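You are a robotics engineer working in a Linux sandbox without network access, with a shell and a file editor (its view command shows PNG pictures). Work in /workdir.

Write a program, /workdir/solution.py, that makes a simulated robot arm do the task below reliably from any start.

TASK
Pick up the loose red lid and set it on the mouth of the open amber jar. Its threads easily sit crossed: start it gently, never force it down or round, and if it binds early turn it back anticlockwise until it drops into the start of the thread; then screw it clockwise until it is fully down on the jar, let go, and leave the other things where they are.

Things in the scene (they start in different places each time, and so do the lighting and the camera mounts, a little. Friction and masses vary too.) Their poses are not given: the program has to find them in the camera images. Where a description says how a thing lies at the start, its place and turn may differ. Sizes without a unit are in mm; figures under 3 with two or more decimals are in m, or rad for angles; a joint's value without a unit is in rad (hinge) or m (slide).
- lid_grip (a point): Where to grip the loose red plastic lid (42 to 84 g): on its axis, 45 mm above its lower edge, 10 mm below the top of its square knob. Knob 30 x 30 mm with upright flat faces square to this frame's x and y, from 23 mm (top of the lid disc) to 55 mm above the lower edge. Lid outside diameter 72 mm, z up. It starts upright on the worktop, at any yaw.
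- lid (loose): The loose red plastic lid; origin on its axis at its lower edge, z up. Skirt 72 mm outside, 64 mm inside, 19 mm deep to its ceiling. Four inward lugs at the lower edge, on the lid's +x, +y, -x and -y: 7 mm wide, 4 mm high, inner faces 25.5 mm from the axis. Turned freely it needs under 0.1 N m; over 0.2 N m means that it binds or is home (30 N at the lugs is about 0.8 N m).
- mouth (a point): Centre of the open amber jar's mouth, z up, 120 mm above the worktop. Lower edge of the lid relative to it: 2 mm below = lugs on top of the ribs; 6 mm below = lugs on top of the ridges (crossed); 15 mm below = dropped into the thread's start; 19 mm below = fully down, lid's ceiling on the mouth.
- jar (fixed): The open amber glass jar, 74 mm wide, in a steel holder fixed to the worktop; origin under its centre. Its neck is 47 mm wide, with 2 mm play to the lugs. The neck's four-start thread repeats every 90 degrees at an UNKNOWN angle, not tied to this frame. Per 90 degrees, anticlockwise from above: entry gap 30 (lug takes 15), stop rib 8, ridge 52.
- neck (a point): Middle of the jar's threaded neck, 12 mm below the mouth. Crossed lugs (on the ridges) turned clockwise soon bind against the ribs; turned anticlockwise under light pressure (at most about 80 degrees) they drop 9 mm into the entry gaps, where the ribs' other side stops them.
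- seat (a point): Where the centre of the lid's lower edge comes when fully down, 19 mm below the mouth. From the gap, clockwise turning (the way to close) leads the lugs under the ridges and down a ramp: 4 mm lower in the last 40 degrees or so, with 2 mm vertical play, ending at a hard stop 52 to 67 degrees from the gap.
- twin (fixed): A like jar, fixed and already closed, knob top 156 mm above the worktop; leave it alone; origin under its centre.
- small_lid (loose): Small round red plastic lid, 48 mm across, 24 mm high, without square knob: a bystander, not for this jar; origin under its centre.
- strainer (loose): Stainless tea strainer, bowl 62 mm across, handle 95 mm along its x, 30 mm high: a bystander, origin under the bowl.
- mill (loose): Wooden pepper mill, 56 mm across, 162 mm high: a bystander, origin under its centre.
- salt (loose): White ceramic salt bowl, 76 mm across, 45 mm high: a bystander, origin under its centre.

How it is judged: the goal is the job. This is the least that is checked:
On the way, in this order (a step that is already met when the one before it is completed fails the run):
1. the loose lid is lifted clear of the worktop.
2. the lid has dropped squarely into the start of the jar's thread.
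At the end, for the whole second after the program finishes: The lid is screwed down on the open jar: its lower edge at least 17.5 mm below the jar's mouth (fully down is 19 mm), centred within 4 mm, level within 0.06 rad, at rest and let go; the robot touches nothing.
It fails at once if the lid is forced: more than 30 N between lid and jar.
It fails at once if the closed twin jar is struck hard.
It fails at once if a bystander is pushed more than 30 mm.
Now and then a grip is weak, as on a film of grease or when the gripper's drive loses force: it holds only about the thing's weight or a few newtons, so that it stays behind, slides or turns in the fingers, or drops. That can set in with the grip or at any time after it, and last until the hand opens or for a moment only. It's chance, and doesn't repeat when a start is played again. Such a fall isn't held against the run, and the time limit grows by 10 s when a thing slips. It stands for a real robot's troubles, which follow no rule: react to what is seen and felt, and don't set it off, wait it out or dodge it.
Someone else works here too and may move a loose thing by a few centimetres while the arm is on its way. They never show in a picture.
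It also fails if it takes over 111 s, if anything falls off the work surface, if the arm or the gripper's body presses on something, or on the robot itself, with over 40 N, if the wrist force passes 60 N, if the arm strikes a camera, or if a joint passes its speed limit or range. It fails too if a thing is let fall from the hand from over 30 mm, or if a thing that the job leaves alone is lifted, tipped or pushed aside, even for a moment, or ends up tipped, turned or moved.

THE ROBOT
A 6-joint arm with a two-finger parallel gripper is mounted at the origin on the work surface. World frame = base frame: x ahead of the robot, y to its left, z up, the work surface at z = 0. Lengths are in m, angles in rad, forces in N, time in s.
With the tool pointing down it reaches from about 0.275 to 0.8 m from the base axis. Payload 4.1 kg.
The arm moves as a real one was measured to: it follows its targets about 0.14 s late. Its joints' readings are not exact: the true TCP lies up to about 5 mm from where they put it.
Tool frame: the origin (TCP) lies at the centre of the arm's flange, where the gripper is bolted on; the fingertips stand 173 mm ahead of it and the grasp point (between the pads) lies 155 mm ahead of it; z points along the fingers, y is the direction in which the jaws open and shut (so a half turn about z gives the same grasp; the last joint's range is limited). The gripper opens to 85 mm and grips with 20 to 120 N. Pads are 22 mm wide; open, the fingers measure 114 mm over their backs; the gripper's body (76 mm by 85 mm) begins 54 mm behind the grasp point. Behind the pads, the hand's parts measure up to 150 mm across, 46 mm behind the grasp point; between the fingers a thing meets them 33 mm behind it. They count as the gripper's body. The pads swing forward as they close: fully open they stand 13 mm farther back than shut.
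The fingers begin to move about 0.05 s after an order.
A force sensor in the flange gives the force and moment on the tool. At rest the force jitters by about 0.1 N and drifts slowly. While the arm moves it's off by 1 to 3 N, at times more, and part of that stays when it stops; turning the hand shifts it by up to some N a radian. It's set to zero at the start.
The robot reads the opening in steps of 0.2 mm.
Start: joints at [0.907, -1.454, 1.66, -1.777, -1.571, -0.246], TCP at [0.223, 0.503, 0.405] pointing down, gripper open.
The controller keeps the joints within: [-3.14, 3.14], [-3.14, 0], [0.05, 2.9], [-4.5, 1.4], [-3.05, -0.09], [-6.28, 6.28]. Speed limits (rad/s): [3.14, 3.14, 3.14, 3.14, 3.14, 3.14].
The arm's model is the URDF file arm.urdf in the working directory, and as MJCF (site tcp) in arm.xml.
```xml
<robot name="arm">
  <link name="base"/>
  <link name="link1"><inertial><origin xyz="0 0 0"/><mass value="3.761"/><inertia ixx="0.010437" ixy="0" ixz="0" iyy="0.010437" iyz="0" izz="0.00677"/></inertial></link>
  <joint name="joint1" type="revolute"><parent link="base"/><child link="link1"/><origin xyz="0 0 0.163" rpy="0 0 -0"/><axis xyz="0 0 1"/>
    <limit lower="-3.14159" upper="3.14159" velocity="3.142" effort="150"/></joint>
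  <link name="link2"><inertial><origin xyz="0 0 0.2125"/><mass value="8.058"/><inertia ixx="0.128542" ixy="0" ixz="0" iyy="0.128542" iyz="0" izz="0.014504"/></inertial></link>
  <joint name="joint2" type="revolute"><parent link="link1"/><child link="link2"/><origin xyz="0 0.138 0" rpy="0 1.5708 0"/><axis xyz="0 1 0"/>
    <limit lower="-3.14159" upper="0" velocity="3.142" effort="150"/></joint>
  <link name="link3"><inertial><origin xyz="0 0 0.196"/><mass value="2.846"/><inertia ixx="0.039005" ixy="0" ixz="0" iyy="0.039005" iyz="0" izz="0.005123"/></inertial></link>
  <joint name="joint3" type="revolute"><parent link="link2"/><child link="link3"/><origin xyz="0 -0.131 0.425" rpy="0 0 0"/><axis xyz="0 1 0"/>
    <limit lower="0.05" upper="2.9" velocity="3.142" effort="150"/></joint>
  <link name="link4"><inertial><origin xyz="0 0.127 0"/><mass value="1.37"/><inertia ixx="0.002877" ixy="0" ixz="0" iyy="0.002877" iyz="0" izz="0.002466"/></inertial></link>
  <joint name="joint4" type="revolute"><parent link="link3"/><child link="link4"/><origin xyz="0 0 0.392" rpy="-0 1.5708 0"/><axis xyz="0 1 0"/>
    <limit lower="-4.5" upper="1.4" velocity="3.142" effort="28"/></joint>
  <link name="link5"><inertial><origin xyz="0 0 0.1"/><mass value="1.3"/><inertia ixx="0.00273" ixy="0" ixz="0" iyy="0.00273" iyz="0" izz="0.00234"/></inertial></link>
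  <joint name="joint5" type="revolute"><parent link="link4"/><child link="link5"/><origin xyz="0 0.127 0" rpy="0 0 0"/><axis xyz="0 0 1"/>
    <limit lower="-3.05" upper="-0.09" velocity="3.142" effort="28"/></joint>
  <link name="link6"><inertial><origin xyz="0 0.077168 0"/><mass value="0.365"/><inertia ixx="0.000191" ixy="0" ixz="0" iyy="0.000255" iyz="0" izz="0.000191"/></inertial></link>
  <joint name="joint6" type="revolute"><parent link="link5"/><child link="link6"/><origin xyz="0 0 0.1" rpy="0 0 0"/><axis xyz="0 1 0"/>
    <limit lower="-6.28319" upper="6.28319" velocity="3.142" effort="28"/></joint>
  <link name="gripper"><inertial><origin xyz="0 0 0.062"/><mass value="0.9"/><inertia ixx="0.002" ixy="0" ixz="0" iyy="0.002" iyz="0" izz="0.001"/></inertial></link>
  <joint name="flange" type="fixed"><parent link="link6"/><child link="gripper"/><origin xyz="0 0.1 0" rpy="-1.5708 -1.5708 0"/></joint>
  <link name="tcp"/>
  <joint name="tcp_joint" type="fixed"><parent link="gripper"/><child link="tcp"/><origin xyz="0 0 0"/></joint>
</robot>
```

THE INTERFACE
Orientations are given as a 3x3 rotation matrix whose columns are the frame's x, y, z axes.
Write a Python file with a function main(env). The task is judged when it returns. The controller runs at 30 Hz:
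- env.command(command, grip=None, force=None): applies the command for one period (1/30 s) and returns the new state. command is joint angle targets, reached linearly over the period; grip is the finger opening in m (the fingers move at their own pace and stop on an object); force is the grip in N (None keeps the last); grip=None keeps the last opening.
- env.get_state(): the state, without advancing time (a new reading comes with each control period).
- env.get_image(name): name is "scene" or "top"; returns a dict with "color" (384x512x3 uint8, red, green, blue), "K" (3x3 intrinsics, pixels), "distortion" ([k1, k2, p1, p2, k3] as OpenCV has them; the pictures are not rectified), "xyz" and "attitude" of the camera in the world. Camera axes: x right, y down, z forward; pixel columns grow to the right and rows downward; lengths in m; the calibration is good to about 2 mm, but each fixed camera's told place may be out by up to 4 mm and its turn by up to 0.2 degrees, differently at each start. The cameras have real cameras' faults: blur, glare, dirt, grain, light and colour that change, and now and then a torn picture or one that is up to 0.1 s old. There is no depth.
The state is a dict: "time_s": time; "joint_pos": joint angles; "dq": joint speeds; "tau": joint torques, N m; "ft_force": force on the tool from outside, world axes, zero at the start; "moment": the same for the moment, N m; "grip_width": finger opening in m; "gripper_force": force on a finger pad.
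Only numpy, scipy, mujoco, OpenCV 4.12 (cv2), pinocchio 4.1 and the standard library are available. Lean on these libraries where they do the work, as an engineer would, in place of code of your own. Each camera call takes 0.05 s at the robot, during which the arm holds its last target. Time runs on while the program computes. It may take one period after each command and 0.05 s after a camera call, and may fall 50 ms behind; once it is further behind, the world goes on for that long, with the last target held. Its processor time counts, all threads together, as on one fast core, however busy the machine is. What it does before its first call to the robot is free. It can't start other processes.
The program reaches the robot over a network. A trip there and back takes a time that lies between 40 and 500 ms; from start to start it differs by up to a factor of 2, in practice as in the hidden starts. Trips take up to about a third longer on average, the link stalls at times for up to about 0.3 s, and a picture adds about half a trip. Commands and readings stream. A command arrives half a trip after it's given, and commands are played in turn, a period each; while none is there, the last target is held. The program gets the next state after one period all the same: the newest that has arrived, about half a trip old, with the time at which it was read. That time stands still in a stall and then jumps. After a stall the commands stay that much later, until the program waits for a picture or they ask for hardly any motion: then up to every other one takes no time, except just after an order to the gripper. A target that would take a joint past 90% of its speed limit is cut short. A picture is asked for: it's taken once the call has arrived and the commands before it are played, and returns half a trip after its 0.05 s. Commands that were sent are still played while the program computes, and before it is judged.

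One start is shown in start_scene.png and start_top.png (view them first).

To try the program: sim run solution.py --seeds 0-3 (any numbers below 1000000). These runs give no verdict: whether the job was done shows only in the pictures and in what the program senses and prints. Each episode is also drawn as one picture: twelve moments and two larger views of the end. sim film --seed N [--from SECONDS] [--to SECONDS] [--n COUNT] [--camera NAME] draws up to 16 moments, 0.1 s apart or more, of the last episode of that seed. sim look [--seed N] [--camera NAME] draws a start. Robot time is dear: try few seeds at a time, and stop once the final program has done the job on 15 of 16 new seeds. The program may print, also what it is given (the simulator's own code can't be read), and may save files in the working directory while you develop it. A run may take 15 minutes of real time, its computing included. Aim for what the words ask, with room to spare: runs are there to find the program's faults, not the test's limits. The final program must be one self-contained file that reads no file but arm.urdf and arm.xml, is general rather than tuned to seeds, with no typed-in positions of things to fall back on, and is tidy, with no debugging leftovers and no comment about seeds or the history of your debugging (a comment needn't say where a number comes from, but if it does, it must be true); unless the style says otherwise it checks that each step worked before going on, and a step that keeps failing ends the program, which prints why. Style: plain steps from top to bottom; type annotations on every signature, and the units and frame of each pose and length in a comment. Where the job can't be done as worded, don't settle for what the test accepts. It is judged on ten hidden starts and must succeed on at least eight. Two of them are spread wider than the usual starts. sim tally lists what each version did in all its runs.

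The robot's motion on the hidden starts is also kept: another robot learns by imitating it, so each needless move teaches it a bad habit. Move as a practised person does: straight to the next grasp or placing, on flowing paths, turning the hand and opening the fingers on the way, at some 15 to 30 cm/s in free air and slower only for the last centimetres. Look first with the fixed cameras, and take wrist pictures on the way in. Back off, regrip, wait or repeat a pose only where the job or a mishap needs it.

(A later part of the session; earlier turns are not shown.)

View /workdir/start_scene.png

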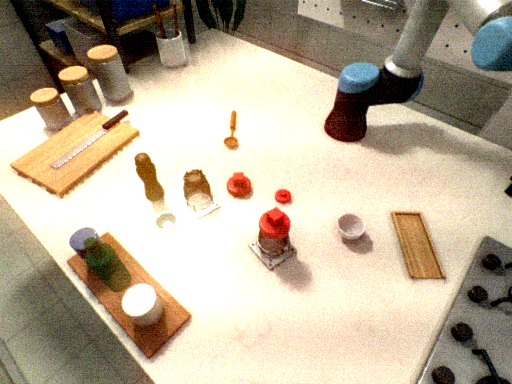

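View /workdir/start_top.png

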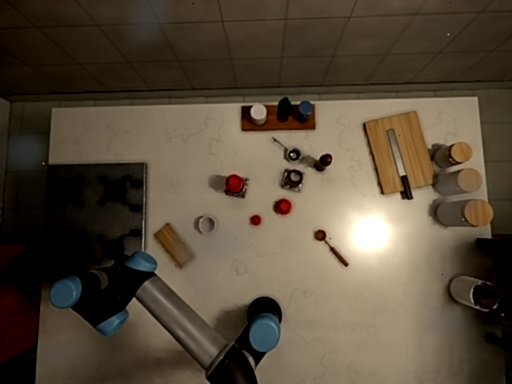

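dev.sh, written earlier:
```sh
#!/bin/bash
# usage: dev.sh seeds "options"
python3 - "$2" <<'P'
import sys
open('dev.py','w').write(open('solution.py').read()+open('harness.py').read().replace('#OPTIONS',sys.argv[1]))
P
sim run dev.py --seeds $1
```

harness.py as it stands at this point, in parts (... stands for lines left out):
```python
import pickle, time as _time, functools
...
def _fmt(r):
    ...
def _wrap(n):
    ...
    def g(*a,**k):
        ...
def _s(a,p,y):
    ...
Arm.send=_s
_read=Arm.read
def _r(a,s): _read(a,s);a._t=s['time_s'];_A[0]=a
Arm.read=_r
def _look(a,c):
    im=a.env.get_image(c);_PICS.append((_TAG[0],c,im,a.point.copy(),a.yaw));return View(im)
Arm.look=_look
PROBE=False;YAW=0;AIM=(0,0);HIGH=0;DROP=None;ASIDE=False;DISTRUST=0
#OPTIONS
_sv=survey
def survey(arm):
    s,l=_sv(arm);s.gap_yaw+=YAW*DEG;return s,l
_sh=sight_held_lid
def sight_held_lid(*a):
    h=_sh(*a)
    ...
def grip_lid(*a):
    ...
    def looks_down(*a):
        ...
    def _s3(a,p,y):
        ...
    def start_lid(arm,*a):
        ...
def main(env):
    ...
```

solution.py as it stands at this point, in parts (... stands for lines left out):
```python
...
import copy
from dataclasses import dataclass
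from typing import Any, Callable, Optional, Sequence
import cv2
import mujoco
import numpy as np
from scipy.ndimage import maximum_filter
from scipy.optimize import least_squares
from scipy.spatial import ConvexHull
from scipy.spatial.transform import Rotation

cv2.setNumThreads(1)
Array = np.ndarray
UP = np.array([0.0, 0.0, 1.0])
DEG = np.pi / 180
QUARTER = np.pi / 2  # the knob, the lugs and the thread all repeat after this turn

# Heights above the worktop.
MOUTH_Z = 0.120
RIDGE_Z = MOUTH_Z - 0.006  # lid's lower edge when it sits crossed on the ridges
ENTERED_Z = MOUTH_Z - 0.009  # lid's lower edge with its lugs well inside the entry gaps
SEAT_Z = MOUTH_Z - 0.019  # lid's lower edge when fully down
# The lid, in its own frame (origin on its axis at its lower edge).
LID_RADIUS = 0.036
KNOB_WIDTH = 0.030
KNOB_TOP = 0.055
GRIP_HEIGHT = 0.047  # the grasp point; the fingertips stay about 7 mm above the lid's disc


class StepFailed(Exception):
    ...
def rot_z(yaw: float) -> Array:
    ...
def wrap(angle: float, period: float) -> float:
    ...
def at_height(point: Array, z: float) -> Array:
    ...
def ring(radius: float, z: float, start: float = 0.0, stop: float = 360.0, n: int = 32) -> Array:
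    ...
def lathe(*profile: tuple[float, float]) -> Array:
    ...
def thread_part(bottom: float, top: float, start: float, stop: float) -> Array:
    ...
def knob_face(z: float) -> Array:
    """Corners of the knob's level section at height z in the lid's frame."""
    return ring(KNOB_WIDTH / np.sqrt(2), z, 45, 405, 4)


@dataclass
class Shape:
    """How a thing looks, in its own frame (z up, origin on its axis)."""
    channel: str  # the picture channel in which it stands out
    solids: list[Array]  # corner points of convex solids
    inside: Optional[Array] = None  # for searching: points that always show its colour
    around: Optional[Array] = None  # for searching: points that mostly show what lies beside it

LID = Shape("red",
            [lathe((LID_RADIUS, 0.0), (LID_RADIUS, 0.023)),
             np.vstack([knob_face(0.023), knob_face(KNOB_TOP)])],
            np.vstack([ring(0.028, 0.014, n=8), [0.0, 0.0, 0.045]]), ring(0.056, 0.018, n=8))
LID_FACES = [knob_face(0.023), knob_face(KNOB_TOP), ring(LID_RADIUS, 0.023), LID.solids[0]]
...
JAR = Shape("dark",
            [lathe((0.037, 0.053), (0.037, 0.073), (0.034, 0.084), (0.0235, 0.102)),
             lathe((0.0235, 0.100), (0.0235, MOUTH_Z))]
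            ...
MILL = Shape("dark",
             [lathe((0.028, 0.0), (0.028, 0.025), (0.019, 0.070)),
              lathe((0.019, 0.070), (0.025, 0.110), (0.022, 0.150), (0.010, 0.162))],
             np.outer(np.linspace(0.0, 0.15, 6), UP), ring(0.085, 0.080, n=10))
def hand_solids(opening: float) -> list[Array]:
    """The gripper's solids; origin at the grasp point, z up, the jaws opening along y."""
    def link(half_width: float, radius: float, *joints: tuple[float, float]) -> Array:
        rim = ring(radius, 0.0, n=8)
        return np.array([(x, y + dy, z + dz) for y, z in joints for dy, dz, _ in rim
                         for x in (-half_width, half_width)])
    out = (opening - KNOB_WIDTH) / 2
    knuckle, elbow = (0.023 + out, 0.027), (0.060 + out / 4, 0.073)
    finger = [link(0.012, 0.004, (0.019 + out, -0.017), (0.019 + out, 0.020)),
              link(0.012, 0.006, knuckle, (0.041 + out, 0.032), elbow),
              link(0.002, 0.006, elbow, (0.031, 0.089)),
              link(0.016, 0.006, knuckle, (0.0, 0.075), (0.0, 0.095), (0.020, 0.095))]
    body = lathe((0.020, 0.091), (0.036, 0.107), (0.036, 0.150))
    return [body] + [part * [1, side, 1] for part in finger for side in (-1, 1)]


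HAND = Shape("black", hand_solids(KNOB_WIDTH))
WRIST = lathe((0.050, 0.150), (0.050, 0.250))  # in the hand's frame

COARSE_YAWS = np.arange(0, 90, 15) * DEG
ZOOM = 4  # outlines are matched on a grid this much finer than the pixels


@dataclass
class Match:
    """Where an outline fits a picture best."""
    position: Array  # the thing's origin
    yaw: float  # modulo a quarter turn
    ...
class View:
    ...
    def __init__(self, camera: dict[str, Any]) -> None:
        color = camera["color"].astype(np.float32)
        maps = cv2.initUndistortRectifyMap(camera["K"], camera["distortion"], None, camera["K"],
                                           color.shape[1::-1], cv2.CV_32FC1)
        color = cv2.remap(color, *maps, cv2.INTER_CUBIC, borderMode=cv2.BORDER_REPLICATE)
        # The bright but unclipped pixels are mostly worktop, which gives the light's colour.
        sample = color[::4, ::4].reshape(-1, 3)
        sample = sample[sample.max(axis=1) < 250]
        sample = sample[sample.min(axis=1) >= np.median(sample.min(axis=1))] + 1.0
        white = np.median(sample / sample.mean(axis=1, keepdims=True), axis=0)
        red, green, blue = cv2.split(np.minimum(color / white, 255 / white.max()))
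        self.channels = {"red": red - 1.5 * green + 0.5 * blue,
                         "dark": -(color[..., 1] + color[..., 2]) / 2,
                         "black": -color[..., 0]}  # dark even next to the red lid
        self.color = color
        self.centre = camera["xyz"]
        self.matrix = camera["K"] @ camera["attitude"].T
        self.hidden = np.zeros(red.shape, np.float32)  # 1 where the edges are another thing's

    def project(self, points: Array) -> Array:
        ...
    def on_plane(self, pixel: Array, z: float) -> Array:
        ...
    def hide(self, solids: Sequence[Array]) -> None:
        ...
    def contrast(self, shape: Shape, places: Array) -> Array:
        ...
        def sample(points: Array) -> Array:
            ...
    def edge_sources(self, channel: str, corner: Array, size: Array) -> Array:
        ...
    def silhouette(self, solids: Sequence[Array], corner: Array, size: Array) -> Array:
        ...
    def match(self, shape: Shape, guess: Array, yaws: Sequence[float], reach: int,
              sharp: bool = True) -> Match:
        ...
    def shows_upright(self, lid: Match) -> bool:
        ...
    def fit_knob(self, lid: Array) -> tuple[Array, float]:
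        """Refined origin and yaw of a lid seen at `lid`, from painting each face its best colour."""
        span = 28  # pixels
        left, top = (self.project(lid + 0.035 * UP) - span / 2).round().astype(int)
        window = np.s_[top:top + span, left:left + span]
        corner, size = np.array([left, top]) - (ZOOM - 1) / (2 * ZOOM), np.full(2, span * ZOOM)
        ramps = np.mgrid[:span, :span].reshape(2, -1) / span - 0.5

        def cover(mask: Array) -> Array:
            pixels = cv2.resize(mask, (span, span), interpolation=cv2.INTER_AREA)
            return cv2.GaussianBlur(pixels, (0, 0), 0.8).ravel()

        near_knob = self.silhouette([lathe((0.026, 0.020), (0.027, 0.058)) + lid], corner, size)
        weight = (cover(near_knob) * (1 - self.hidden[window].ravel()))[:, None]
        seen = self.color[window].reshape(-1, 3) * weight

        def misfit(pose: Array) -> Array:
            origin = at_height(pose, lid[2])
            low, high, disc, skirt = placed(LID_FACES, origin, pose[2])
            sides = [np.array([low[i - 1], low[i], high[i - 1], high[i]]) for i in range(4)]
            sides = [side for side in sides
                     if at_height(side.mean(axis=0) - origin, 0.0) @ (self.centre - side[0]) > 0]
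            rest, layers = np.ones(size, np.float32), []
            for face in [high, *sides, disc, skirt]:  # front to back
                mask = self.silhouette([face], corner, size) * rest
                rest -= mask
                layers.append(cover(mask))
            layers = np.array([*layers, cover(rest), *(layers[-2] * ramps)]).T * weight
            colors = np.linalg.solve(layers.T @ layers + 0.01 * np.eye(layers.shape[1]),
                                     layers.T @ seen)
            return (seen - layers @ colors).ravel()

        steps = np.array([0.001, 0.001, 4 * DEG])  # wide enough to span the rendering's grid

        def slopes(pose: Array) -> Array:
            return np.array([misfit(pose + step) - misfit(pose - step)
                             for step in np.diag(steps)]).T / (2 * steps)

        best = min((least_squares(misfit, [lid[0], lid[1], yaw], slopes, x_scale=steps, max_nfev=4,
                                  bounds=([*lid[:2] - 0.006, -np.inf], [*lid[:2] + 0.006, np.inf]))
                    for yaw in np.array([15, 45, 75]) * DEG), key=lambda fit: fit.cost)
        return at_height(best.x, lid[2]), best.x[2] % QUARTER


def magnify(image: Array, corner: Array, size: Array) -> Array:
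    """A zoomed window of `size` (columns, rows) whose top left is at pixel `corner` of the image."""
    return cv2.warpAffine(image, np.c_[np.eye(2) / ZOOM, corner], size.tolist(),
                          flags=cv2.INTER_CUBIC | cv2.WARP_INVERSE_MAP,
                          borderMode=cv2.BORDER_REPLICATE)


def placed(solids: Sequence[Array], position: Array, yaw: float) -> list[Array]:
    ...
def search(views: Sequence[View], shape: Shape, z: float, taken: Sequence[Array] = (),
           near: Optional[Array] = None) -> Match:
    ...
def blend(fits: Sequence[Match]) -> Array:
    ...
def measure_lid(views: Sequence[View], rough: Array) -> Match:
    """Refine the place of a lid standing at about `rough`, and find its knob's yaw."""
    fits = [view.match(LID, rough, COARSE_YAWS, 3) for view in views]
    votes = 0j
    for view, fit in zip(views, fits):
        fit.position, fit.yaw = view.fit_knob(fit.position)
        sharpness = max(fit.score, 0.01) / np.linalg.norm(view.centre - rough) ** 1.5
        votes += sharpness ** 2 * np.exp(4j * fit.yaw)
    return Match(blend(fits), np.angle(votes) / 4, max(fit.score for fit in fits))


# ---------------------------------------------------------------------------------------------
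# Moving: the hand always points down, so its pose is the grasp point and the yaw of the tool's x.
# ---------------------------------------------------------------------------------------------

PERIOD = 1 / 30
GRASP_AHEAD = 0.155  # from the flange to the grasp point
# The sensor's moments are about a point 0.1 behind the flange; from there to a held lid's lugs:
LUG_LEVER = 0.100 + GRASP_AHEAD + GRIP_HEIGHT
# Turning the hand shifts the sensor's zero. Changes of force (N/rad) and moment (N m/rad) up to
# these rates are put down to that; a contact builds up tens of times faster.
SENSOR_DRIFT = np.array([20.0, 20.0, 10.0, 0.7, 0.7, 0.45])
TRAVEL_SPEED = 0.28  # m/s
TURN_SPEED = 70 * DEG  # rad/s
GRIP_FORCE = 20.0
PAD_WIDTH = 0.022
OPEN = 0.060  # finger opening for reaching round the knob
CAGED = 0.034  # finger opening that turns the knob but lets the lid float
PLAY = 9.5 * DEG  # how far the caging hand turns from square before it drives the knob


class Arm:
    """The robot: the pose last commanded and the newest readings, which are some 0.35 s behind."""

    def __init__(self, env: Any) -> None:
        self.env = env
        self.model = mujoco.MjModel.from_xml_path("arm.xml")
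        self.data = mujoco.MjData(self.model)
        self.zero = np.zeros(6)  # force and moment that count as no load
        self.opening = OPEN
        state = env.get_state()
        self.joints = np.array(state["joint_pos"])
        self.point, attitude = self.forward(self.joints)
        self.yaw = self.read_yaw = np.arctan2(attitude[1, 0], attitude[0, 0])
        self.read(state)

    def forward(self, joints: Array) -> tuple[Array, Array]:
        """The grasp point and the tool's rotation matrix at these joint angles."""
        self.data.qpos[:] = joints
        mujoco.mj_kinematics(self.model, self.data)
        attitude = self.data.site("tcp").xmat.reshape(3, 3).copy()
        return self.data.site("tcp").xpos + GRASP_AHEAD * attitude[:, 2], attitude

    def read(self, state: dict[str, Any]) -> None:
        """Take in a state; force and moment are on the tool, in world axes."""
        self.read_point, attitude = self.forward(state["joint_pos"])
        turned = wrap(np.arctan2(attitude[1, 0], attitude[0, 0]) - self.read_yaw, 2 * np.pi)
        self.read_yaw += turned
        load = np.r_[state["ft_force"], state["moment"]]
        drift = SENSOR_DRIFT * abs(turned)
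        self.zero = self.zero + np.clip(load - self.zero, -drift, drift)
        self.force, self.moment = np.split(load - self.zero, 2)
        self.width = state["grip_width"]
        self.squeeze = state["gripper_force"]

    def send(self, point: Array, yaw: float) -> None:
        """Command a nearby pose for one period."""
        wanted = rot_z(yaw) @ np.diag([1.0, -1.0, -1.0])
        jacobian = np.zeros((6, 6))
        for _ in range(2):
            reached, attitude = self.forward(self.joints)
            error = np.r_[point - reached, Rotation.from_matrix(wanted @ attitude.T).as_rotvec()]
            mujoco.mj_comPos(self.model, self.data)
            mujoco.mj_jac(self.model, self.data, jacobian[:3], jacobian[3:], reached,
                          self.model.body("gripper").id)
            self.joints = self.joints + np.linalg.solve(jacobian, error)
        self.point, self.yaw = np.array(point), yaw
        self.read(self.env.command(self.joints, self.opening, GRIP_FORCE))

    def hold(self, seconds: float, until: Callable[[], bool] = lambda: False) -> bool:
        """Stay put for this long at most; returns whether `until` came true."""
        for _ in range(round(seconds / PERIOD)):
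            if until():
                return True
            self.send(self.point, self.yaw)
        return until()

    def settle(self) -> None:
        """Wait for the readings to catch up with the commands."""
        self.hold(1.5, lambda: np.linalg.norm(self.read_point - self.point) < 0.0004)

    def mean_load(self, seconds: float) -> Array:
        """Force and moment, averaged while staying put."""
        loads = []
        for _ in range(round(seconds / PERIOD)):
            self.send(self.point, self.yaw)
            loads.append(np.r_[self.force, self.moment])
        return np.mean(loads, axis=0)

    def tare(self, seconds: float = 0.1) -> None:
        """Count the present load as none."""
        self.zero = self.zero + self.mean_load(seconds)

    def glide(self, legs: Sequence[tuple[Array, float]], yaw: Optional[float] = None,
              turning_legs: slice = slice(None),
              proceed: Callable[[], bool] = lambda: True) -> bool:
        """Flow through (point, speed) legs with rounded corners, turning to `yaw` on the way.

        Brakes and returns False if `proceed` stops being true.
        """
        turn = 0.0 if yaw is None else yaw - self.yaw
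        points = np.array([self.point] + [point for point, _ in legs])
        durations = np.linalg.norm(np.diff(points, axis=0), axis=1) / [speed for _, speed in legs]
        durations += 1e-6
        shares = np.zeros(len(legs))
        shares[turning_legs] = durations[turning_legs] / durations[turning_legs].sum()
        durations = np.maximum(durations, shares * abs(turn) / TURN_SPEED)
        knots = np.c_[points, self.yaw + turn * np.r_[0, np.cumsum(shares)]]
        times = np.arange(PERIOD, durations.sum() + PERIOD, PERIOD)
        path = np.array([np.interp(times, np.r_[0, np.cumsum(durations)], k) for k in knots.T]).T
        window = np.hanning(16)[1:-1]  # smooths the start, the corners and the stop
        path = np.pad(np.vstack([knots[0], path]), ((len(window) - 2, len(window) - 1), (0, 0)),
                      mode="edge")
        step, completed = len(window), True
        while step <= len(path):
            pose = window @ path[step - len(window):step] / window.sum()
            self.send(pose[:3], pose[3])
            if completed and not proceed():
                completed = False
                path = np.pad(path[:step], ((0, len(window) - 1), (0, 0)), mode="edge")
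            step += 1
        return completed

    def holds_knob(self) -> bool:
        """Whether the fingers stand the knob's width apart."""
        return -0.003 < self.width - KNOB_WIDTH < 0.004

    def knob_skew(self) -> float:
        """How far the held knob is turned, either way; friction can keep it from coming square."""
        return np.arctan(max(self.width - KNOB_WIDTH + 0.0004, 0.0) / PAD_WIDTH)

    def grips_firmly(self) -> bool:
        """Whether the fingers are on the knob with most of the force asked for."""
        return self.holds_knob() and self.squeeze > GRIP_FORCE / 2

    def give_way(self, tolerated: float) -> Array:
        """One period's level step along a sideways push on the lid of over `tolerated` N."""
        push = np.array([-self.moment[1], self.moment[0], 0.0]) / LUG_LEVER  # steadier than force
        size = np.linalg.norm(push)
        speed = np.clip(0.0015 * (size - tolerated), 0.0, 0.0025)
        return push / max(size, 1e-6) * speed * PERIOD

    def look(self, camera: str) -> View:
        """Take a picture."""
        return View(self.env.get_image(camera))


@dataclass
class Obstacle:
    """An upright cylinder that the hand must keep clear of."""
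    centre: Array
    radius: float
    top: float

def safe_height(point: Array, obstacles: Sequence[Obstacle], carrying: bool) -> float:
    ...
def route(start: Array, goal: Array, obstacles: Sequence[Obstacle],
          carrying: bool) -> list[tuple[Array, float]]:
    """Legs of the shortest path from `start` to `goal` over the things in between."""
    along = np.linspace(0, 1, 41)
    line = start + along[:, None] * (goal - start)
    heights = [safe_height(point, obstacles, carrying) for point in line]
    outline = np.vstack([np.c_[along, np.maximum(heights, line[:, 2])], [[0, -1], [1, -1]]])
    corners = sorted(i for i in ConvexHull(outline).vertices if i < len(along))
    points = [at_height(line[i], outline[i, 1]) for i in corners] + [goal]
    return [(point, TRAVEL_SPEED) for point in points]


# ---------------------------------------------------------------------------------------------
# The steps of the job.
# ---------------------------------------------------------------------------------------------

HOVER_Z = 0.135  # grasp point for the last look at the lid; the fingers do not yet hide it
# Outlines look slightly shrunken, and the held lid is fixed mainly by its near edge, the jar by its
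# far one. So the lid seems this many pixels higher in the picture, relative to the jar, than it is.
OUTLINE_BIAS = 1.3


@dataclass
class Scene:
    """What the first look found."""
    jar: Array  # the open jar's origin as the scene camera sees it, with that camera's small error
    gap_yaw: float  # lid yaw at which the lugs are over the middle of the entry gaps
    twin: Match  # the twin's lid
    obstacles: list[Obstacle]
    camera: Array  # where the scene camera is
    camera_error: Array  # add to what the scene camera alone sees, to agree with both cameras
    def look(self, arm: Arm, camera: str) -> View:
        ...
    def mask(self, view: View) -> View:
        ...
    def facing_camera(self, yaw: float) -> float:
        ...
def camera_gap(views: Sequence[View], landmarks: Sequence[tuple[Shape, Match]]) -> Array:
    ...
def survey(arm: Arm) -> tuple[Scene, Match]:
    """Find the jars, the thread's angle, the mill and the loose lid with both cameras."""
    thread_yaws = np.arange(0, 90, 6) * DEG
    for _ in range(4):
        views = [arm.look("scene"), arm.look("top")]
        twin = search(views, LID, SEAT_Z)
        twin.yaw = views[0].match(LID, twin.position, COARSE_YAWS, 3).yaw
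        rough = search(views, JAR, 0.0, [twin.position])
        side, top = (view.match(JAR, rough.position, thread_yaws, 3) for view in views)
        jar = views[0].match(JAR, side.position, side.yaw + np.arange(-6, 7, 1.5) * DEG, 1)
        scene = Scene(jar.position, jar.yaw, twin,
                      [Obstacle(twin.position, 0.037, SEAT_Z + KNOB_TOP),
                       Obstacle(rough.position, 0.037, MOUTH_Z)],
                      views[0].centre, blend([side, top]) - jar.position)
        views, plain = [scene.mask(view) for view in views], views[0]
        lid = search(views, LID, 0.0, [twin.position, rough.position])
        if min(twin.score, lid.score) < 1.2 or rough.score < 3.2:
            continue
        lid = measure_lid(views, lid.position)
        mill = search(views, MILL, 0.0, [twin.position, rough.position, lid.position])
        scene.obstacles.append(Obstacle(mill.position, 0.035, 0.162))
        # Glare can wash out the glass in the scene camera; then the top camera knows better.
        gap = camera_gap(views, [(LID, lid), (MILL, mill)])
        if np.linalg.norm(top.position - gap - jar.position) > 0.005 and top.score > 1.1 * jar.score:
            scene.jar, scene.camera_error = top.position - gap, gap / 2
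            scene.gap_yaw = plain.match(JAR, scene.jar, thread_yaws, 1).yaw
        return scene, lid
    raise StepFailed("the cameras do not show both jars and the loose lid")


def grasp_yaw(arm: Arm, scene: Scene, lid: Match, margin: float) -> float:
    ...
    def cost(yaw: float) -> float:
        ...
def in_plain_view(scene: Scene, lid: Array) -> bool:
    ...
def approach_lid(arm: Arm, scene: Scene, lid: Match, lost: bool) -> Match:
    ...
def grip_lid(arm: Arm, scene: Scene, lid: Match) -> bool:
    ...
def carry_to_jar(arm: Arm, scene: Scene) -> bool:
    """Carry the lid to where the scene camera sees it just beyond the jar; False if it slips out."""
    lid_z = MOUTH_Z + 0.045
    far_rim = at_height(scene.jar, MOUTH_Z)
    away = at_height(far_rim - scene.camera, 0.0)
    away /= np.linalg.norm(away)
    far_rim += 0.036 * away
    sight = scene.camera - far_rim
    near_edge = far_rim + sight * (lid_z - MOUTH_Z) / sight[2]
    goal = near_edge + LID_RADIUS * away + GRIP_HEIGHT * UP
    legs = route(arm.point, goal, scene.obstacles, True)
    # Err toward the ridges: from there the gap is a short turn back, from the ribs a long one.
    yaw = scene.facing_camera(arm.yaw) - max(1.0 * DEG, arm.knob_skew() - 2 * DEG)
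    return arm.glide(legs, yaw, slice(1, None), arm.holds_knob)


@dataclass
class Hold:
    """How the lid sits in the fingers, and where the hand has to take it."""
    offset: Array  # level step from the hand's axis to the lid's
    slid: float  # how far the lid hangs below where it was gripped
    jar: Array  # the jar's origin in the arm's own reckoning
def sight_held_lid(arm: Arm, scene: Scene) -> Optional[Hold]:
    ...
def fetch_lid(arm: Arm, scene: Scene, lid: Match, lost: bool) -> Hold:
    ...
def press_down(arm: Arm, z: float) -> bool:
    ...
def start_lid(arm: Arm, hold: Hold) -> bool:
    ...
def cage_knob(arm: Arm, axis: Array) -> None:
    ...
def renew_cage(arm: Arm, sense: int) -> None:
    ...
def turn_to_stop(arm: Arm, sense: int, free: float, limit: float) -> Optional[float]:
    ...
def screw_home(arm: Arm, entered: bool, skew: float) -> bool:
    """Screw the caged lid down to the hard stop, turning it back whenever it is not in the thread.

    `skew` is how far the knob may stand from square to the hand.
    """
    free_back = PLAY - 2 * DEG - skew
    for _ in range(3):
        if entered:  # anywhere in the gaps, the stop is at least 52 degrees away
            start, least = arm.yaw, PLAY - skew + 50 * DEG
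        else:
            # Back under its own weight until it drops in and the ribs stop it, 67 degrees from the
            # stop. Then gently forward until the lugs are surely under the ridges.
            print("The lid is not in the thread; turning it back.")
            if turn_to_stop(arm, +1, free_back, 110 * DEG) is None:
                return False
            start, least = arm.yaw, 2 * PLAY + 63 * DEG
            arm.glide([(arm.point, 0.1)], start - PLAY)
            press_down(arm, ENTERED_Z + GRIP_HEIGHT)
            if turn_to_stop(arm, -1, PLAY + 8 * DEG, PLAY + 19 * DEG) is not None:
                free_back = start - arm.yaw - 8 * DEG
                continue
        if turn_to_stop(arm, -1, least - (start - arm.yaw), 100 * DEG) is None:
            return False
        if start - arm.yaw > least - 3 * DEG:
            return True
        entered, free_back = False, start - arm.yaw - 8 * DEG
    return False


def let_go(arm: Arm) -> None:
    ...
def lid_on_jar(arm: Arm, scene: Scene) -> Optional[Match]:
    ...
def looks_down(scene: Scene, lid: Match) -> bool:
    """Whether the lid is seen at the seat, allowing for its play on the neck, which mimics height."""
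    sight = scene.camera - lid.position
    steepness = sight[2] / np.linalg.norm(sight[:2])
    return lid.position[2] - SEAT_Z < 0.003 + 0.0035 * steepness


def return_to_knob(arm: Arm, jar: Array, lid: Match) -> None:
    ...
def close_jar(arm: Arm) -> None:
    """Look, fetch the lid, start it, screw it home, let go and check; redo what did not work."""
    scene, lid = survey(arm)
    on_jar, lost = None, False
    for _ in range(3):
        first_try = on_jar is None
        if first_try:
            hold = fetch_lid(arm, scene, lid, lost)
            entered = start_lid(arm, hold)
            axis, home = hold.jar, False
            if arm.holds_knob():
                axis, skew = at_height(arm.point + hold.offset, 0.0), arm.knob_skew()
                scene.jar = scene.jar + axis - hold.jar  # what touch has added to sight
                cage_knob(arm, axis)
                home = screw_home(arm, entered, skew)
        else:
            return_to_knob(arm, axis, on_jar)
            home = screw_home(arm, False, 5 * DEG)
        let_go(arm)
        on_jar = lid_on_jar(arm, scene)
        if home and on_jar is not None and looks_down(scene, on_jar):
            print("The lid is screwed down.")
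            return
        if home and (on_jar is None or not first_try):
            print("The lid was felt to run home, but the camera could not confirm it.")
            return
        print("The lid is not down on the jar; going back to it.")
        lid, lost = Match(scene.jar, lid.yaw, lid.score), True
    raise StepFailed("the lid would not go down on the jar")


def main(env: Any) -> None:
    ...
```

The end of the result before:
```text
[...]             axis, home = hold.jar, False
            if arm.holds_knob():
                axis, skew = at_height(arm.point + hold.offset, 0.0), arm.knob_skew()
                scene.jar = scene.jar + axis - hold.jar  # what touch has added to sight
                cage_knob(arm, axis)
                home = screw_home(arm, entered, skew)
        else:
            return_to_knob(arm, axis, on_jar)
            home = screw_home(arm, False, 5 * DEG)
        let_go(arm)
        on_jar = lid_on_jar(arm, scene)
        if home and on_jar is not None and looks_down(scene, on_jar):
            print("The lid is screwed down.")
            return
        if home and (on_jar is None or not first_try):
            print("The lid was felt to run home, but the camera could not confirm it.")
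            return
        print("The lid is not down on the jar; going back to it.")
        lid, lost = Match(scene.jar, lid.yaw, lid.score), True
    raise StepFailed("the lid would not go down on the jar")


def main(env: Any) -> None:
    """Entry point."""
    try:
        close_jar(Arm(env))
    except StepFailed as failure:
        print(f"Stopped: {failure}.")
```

```bash
cd /workdir; python3 - <<'E'
import re
s=open('solution.py').read()
def rep(a,b):
    global s
    assert s.count(a)==1,(a,s.count(a)); s=s.replace(a,b)
s=s.replace("arm.hold(","arm.wait(").replace("self.hold(","self.wait(").replace("def hold(","def wait(")
rep("Refined origin and yaw of a lid seen at `lid`, from painting each face its best colour.","Refined origin (m, world) and yaw of a lid seen at `lid`, from its faces' colours.")
rep("A zoomed window of `size` (columns, rows) whose top left is at pixel `corner` of the image.","A zoomed window of `size` (columns, rows) with its top left at the pixel `corner`.")
rep('''        if np.linalg.norm(top.position - gap - jar.position) > 0.005 and top.score > 1.1 * jar.score:
''','''        disagreement = np.linalg.norm(top.position - gap - jar.position)
        if disagreement > 0.005 and top.score > 1.1 * jar.score:
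''')
rep("Carry the lid to where the scene camera sees it just beyond the jar; False if it slips out.","Carry the lid to where the scene camera sees it just past the jar; False if it slips out.")
rep("Whether the lid is seen at the seat, allowing for its play on the neck, which mimics height.","Whether the lid is seen at the seat, given that its play on the neck can mimic height.")
rep("# Heights above the worktop.","# Heights above the worktop (m, world z).")
rep("# The lid, in its own frame (origin on its axis at its lower edge).","# The lid (m, in its own frame: origin on its axis at its lower edge, z up).")
rep("How a thing looks, in its own frame (z up, origin on its axis).","How a thing looks (m, in its own frame: z up, origin on its axis).")
rep("The gripper's solids; origin at the grasp point, z up, the jaws opening along y.","The gripper's solids (m, hand frame: origin at the grasp point, z up, jaws along y).")
rep("# in the hand's frame","# m, hand frame")
rep("# the thing's origin\n    yaw: float  # modulo","# the thing's origin (m, world)\n    yaw: float  # rad, modulo")
rep('self.centre = camera["xyz"]','self.centre = camera["xyz"]  # m, world')
rep("# from the flange to the grasp point","# m along the tool's z, from the flange to the grasp point")
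rep("a point 0.1 behind the flange; from there to a held lid's lugs:","a point 0.1 m behind the flange; from there to a held lid's lugs:")
rep("GRIP_FORCE = 20.0\nPAD_WIDTH = 0.022","GRIP_FORCE = 20.0  # N\nPAD_WIDTH = 0.022  # m")
rep("# finger opening for","# m, finger opening for");rep("# finger opening that","# m, finger opening that")
rep('''    """The robot: the pose last commanded and the newest readings, which are some 0.35 s behind."""''','''    """The robot.

    `point` (m, world) and `yaw` (rad) are the pose last commanded. `read_point`, `read_yaw` and the
    loads are the newest readings, which are some 0.35 s behind it.
    """''')
rep("    centre: Array\n    radius: float\n    top: float\n","    centre: Array  # a point on its axis (m, world)\n    radius: float  # m\n    top: float  # m, world z\n")
rep("# grasp point for the last look at the lid; the fingers do not yet hide it","# m, world z of the grasp point for the last look at the lid")
rep("# the open jar's origin as the scene camera sees it, with that camera's small error","# the open jar's origin (m, world), with the scene camera's small error")
rep("# lid yaw at which","# rad, lid yaw at which")
rep("# where the scene camera is","# where the scene camera is (m, world)")
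rep("# add to what the scene camera alone sees, to agree with both cameras","# from the scene camera's positions to both cameras' mean (m, world)")
rep("# level step from the hand's axis to the lid's","# level step from the hand's axis to the lid's (m, world axes)")
rep("# how far the lid hangs below where it was gripped","# m, how far the lid hangs below where it was gripped")
rep("# the jar's origin in the arm's own reckoning","# the jar's origin (m, world as the joints' readings have it)")
rep("first_try = on_jar is None\n        if first_try:","fetching = on_jar is None\n        if fetching:");rep("not first_try","not fetching")
open('solution.py','w').write(s)
h=open('harness.py').read().replace("arm.hold(","arm.wait(")
h=h.replace("DISTRUST=0\n","DISTRUST=0;PRY=False\n").replace("if PROBE:","""if PRY:
    _s4=Arm.send;_st=[0]
    def _s5(a,p,y):
        if _st[0]==0 and _TAG[0]=='turn_to_stop' and a.moment[2]>.07: _st[0]=1
        if _st[0]==1 and a.opening==OPEN: _st[0]=2
        o=a.opening
        if _st[0]==1: a.opening=.037
        _s4(a,p,y);a.opening=o
    Arm.send=_s5
if PROBE:""")
open('harness.py','w').write(h)
E
awk 'length>100{print FNR": "length}' solution.py; python3 -m pyflakes solution.py 2>&1 | head -3
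./dev.sh 34 "PRY=True" | grep -v -E "drawn|printed:";  ./dev.sh 35 "YAW=-14;HIGH=15" | grep -v -E "drawn|printed:"
```

```text
seed 34: ran (20.16 s, 0.16 s of it while the program computed)
  peaks (forces smoothed over 0.04 s; joint_speed as a share of its limit): {'wrist_N': 4.45, 'joint_speed': 0.39}
      0.0 survey: jar[555.5 354.    0. ] gap69.0 twinM([600.7 122.6 101. ] 30 s4.5) mill[ 0.63 -0.29 -0.  ] err[-0.9 -1.   0. ] M([529.3 -78.8   0. ] -6 s12.4)
      3.5 approach_lid: M([529.3 -78.8   0. ] -6 s12.4)
      5.5 grip_lid: True
      7.9 carry_to_jar: True
      8.1 sight_held_lid: Hold(offset=([0.0008, 0.002 , 0.    ]), slid=0.0, jar=([0.5542, 0.3593, 0.    ]))
     12.2 press_down: True |Fz 0.6 Fl 0.0 Mz 0.01 z-8.5
     12.2 start_lid: True |Fz 1.2 Fl 0.3 Mz 0.01 z-8.5
     17.4 turn_to_stop: (1.2068242736842587) |Fz 0.7 Fl 1.2 Mz 0.25 z-8.9
      0.0 lid_on_jar: M([555.5 354.6 103.2] 13 s5.1)
    The lid is screwed down.
1 run
seed 35: ran (38.4 s, 0.17 s of it while the program computed)
  peaks (forces smoothed over 0.04 s; joint_speed as a share of its limit): {'wrist_N': 10.28, 'joint_speed': 0.38}; upsets: ['lid was moved 22 mm at 3.3 s']
      0.0 survey: jar[438.4 -85.7   0. ] gap73.0 twinM([463.1 156.9 101. ] 30 s3.4) mill[ 0.7  -0.28 -0.  ] err[-1.   0.8  0. ] M([ 601.6 -264.4    0. ] -8 s13.6)
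      4.4 approach_lid: M([ 604.6 -286.9   -0. ] -12 s11.9)
      6.1 grip_lid: True
      8.1 carry_to_jar: True
      8.3 sight_held_lid: Hold(offset=([ 0.0022, -0.0007,  0.    ]), slid=(0.015065850927602483), jar=([ 0.4394, -0.081 ,  0.    ]))
     14.4 press_down: False |Fz 6.9 Fl 1.5 Mz 0.02 z8.9
     15.0 start_lid: False |Fz 10.4 Fl 2.0 Mz 0.02 z8.8
    The lid is not in the thread; turning it back.
     22.5 turn_to_stop: (0.6325229346679897) |Fz 0.7 Fl 0.3 Mz 0.21 z8.1
     29.3 press_down: True |Fz 1.3 Fl 0.1 Mz 0.02 z-8.3
     32.6 turn_to_stop: None |Fz 1.0 Fl 0.1 Mz 0.01 z-9.0
     35.8 turn_to_stop: (0.8912777530487211) |Fz 2.8 Fl 2.0 Mz 0.29 z-8.8
      0.0 lid_on_jar: M([438.2 -85.7 101. ] 30 s5.5)
    The lid is screwed down.
1 run
```

```bash
cd /workdir; python3 - <<'E'
s=open('solution.py').read()
a='''            if turn_to_stop(arm, +1, free_back'''
s=s.replace(a,"            press_down(arm, RIDGE_Z + GRIP_HEIGHT)  # keeps the knob between the pads as it drops\n"+a)
open('solution.py','w').write(s)
h=open('harness.py').read().replace("a.moment[2]>.07: _st[0]=1","sum(t=='turn_to_stop' for t,_ in _LOG)>60: _st[0]=1")
open('harness.py','w').write(h)
E
./dev.sh 34 "PRY=True" | grep -v -E "drawn|printed:"; sim run solution.py --seeds 100-115
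```

```text
seed 34: ran (27.61 s, 0.17 s of it while the program computed)
  peaks (forces smoothed over 0.04 s; joint_speed as a share of its limit): {'wrist_N': 4.45, 'joint_speed': 0.39}
      0.0 survey: jar[555.5 354.    0. ] gap69.0 twinM([600.7 122.6 101. ] 30 s4.5) mill[ 0.63 -0.29 -0.  ] err[-0.9 -1.   0. ] M([529.3 -78.8   0. ] -6 s12.4)
      3.5 approach_lid: M([529.3 -78.8   0. ] -6 s12.4)
      5.5 grip_lid: True
      6.6 carry_to_jar: False
    The lid slipped out of the fingers; picking it up again.
      7.3 approach_lid: M([529.3 -78.8   0. ] -6 s12.4)
      9.3 grip_lid: True
     11.7 carry_to_jar: True
     11.9 sight_held_lid: Hold(offset=([0.0009, 0.0021, 0.    ]), slid=0.0, jar=([0.5546, 0.3591, 0.    ]))
     16.3 press_down: True |Fz 0.6 Fl 0.0 Mz 0.02 z-8.3
     16.3 start_lid: True |Fz 1.8 Fl 0.3 Mz 0.02 z-8.3
    The fingers are giving way; taking a new hold.
     20.3 renew_cage: None
     24.9 turn_to_stop: (1.2048202291427554) |Fz 0.9 Fl 1.3 Mz 0.26 z-8.9
      0.0 lid_on_jar: M([555.5 354.6 103.2] 13 s5.2)
    The lid is screwed down.
1 run
seed 100: ran (21.37 s, 0.12 s of it while the program computed)
  peaks (forces smoothed over 0.04 s; joint_speed as a share of its limit): {'wrist_N': 5.57, 'joint_speed': 0.39}
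  printed:
    The lid is screwed down.
seed 101: ran (20.04 s, 0.22 s of it while the program computed)
  peaks (forces smoothed over 0.04 s; joint_speed as a share of its limit): {'wrist_N': 2.73, 'joint_speed': 0.39}
  printed:
    The lid is screwed down.
seed 102: ran (21.9 s, 0.21 s of it while the program computed)
  peaks (forces smoothed over 0.04 s; joint_speed as a share of its limit): {'wrist_N': 4.64, 'joint_speed': 0.42}; upsets: ['lid was moved 26 mm at 3.9 s']
  printed:
    The lid is screwed down.
seed 103: ran (18.52 s, 0.18 s of it while the program computed)
  peaks (forces smoothed over 0.04 s; joint_speed as a share of its limit): {'wrist_N': 3.25, 'joint_speed': 0.39}; upsets: ['lid was moved 18 mm at 2.7 s']
  printed:
    The lid is screwed down.
seed 104: ran (23.11 s, 0.18 s of it while the program computed)
  peaks (forces smoothed over 0.04 s; joint_speed as a share of its limit): {'wrist_N': 4.39, 'joint_speed': 0.39}
  printed:
    The lid slipped out of the fingers; picking it up again.
    The lid is screwed down.
seed 105: ran (18.99 s, 0.19 s of it while the program computed)
  peaks (forces smoothed over 0.04 s; joint_speed as a share of its limit): {'wrist_N': 4.61, 'joint_speed': 0.39}; upsets: ['lid was moved 29 mm at 3.2 s']
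  printed:
    The lid is screwed down.
seed 106: ran (24.13 s, 0.39 s of it while the program computed)
  peaks (forces smoothed over 0.04 s; joint_speed as a share of its limit): {'wrist_N': 4.26, 'joint_speed': 0.39}
  printed:
    The lid is screwed down.
seed 107: ran (19.91 s, 0.19 s of it while the program computed)
  peaks (forces smoothed over 0.04 s; joint_speed as a share of its limit): {'wrist_N': 4.12, 'joint_speed': 0.39}
  printed:
    The lid is screwed down.
seed 108: ran (18.07 s, 0.17 s of it while the program computed)
  peaks (forces smoothed over 0.04 s; joint_speed as a share of its limit): {'wrist_N': 2.56, 'joint_speed': 0.39}; upsets: ['lid was moved 27 mm at 3.0 s']
  printed:
    The lid is screwed down.
seed 109: ran (19.47 s, 0.27 s of it while the program computed)
  peaks (forces smoothed over 0.04 s; joint_speed as a share of its limit): {'wrist_N': 2.73, 'joint_speed': 0.47}
  printed:
    The lid is screwed down.
seed 110: ran (19.97 s, 0.29 s of it while the program computed)
  peaks (forces smoothed over 0.04 s; joint_speed as a share of its limit): {'wrist_N': 4.02, 'joint_speed': 0.39}
  printed:
    The lid is screwed down.
seed 111: ran (21.19 s, 0.15 s of it while the program computed)
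  peaks (forces smoothed over 0.04 s; joint_speed as a share of its limit): {'wrist_N': 2.59, 'joint_speed': 0.39}
  printed:
    The lid is screwed down.
seed 112: ran (21.22 s, 0.24 s of it while the program computed)
  peaks (forces smoothed over 0.04 s; joint_speed as a share of its limit): {'wrist_N': 2.12, 'joint_speed': 0.39}
  printed:
    The lid is screwed down.
seed 113: ran (20.77 s, 0.12 s of it while the program computed)
  peaks (forces smoothed over 0.04 s; joint_speed as a share of its limit): {'wrist_N': 5.73, 'joint_speed': 0.39}
  printed:
    The lid is screwed down.
seed 114: ran (21.03 s, 0.12 s of it while the program computed)
  peaks (forces smoothed over 0.04 s; joint_speed as a share of its limit): {'wrist_N': 4.11, 'joint_speed': 0.39}
  printed:
    The lid is screwed down.
seed 115: ran (21.92 s, 0.18 s of it while the program computed)
  peaks (forces smoothed over 0.04 s; joint_speed as a share of its limit): {'wrist_N': 3.04, 'joint_speed': 0.39}
  printed:
    The lid is screwed down.
seed 100 drawn, picture: /workdir/pics/film_71_100.png
seed 101 drawn, picture: /workdir/pics/film_71_101.png
seed 102 drawn, picture: /workdir/pics/film_71_102.png
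seed 103 drawn, picture: /workdir/pics/film_71_103.png
seed 104 drawn, picture: /workdir/pics/film_71_104.png
seed 105 drawn, picture: /workdir/pics/film_71_105.png
seed 106 drawn, picture: /workdir/pics/film_71_106.png
seed 107 drawn, picture: /workdir/pics/film_71_107.png
seed 108 drawn, picture: /workdir/pics/film_71_108.png
seed 109 drawn, picture: /workdir/pics/film_71_109.png
seed 110 drawn, picture: /workdir/pics/film_71_110.png
seed 111 drawn, picture: /workdir/pics/film_71_111.png
seed 112 drawn, picture: /workdir/pics/film_71_112.png
seed 113 drawn, picture: /workdir/pics/film_71_113.png
seed 114 drawn, picture: /workdir/pics/film_71_114.png
seed 115 drawn, picture: /workdir/pics/film_71_115.png
16 run
```

```bash
cd /workdir; python3 - <<'E'
import cv2,numpy as np
T=[]
for s in range(100,116):
    c=cv2.imread(f'pics/film_71_{s}.png')[675+130:675+430,600+120:600+520].copy();cv2.putText(c,str(s),(5,20),0,.7,(255,0,0),2);T.append(c)
cv2.imwrite('z.png',np.vstack([np.hstack(T[i:i+4]) for i in range(0,16,4)]))
E
sim tally | tail -8; grep -n -i -E "seed|debug|open\(" solution.py
```

View /workdir/z.png

View /workdir/pics/film_71_106.png

```text
version 13, dev.py: 1 runs, on seeds 20; peak wrist force 9 N, highest fall 103 mm, largest shift of a thing to be left alone 0 mm
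version 14, dev.py: 1 runs, on seeds 21; peak wrist force 7 N, highest fall 84 mm, largest shift of a thing to be left alone 8 mm
version 15, dev.py: 12 runs, on seeds 22-33; peak wrist force 13 N, highest fall 2 mm, largest shift of a thing to be left alone 0 mm
version 16, dev.py: 1 runs, on seeds 31; peak wrist force 4 N, highest fall 2 mm, largest shift of a thing to be left alone 0 mm
version 17, dev.py: 1 runs, on seeds 34; peak wrist force 4 N, highest fall 2 mm, largest shift of a thing to be left alone 0 mm
version 18, dev.py: 1 runs, on seeds 35; peak wrist force 10 N, highest fall 1 mm, largest shift of a thing to be left alone 0 mm
version 19, dev.py: 1 runs, on seeds 34; peak wrist force 4 N, highest fall 1 mm, largest shift of a thing to be left alone 0 mm
version 20, solution.py as it stands: 16 runs, on seeds 100-115; peak wrist force 6 N, highest fall 2 mm, largest shift of a thing to be left alone 0 mm
```

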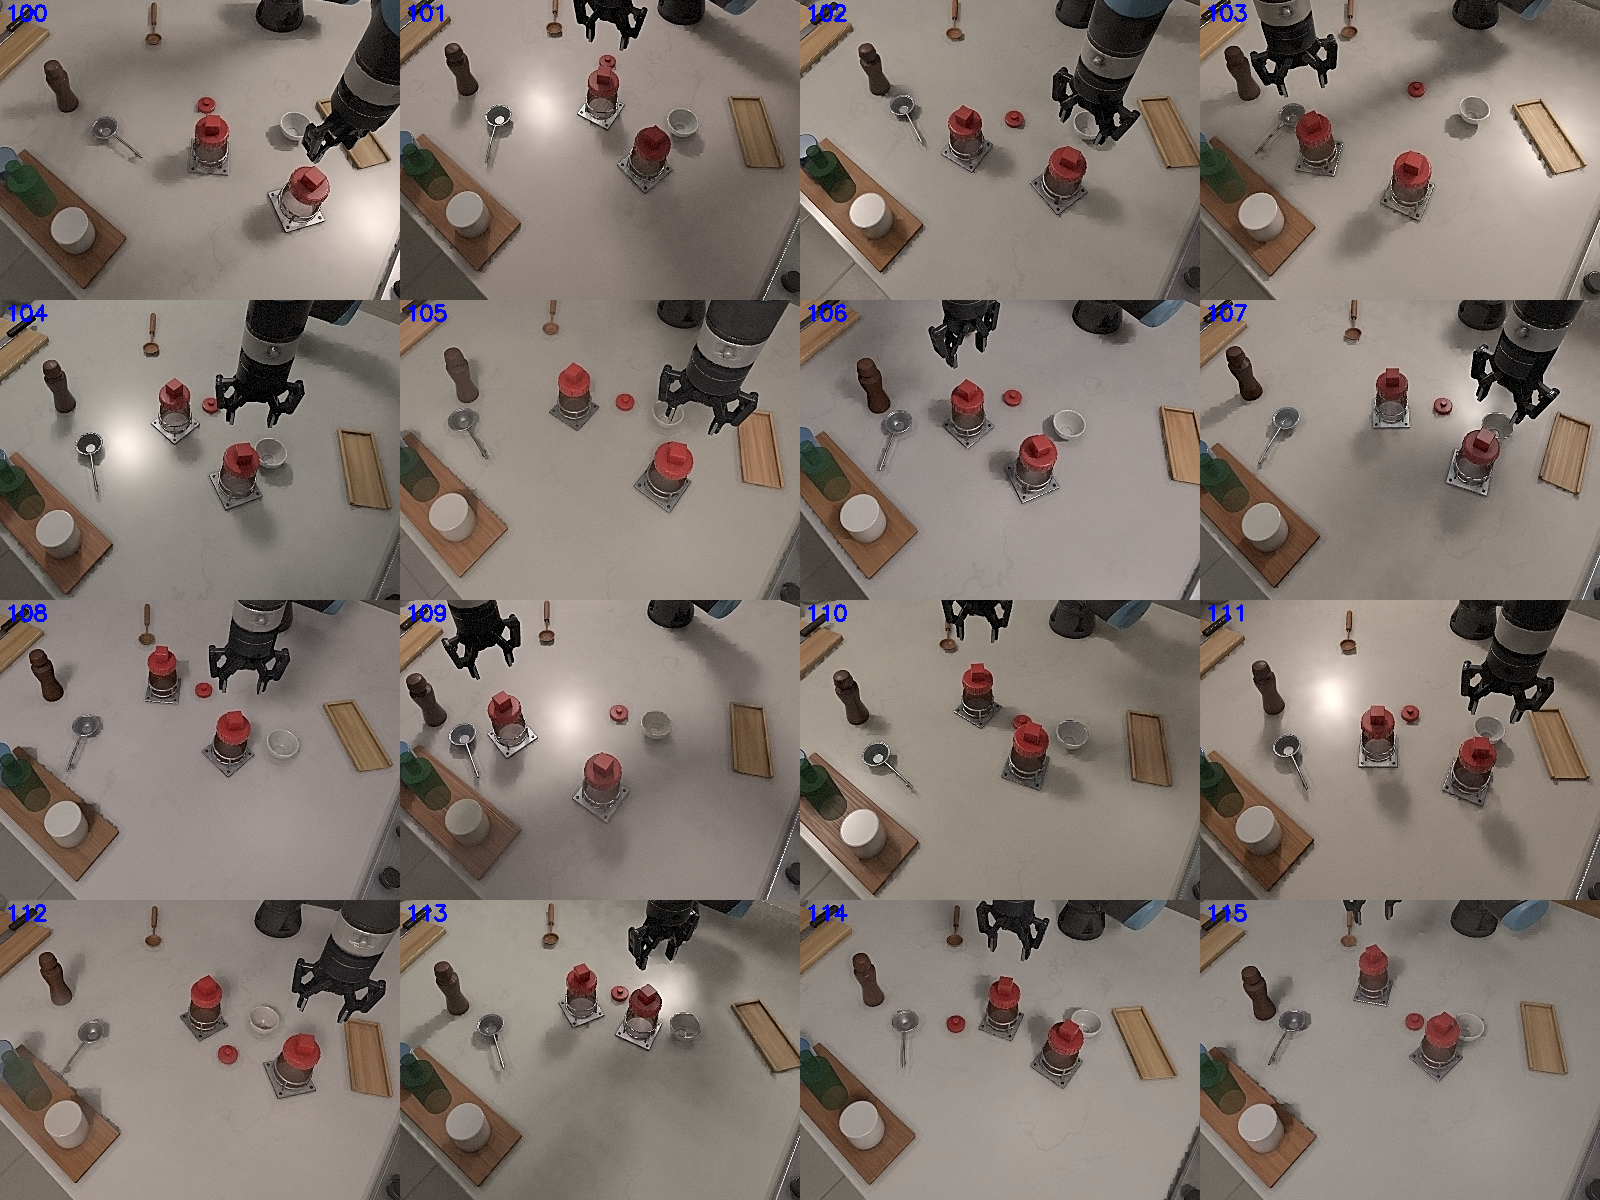

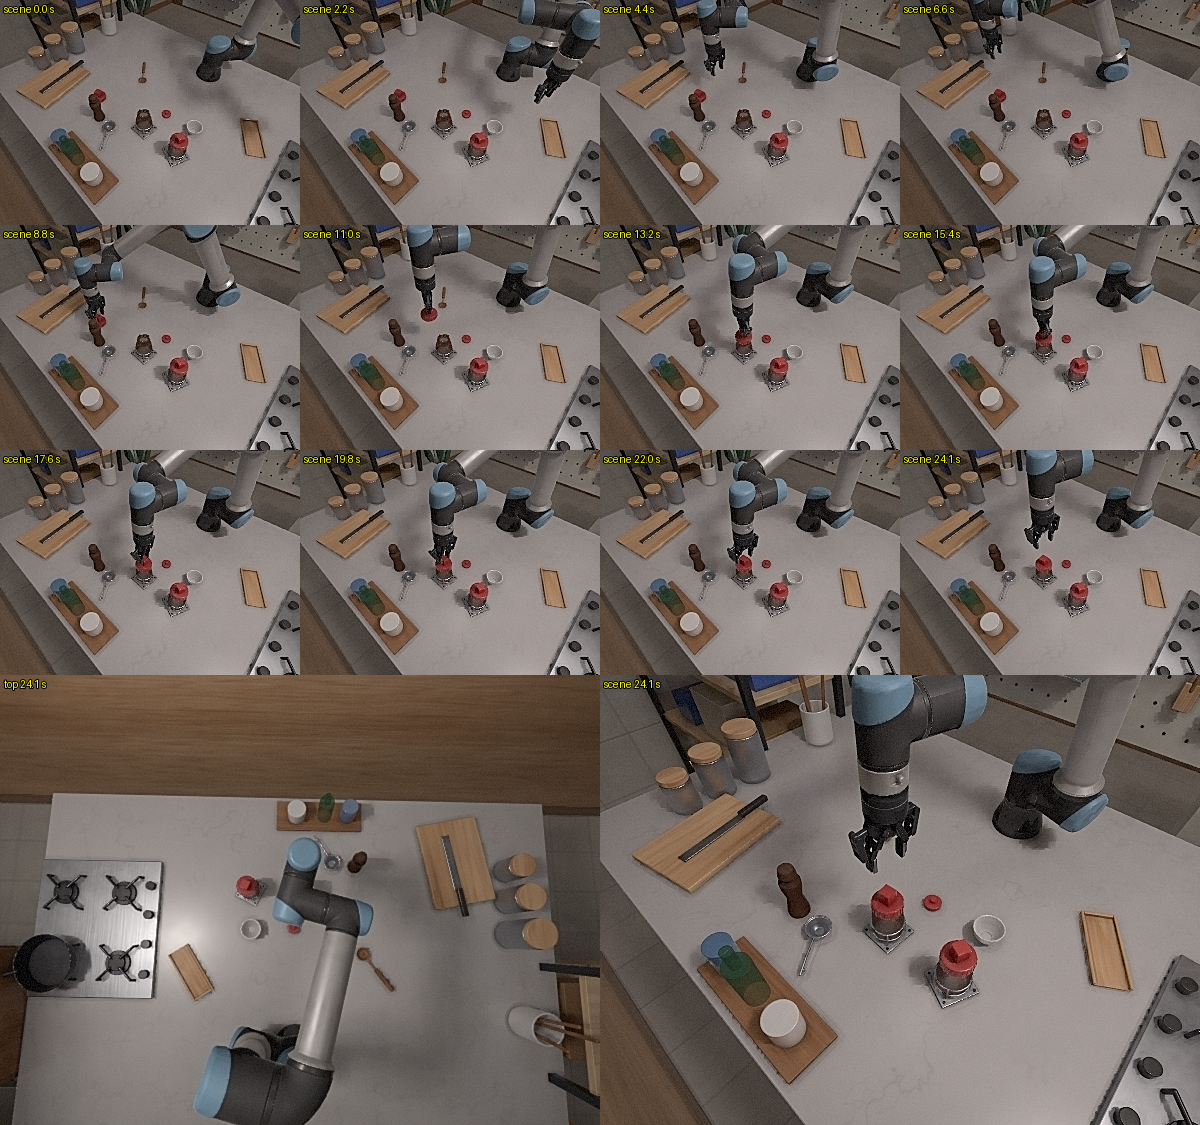

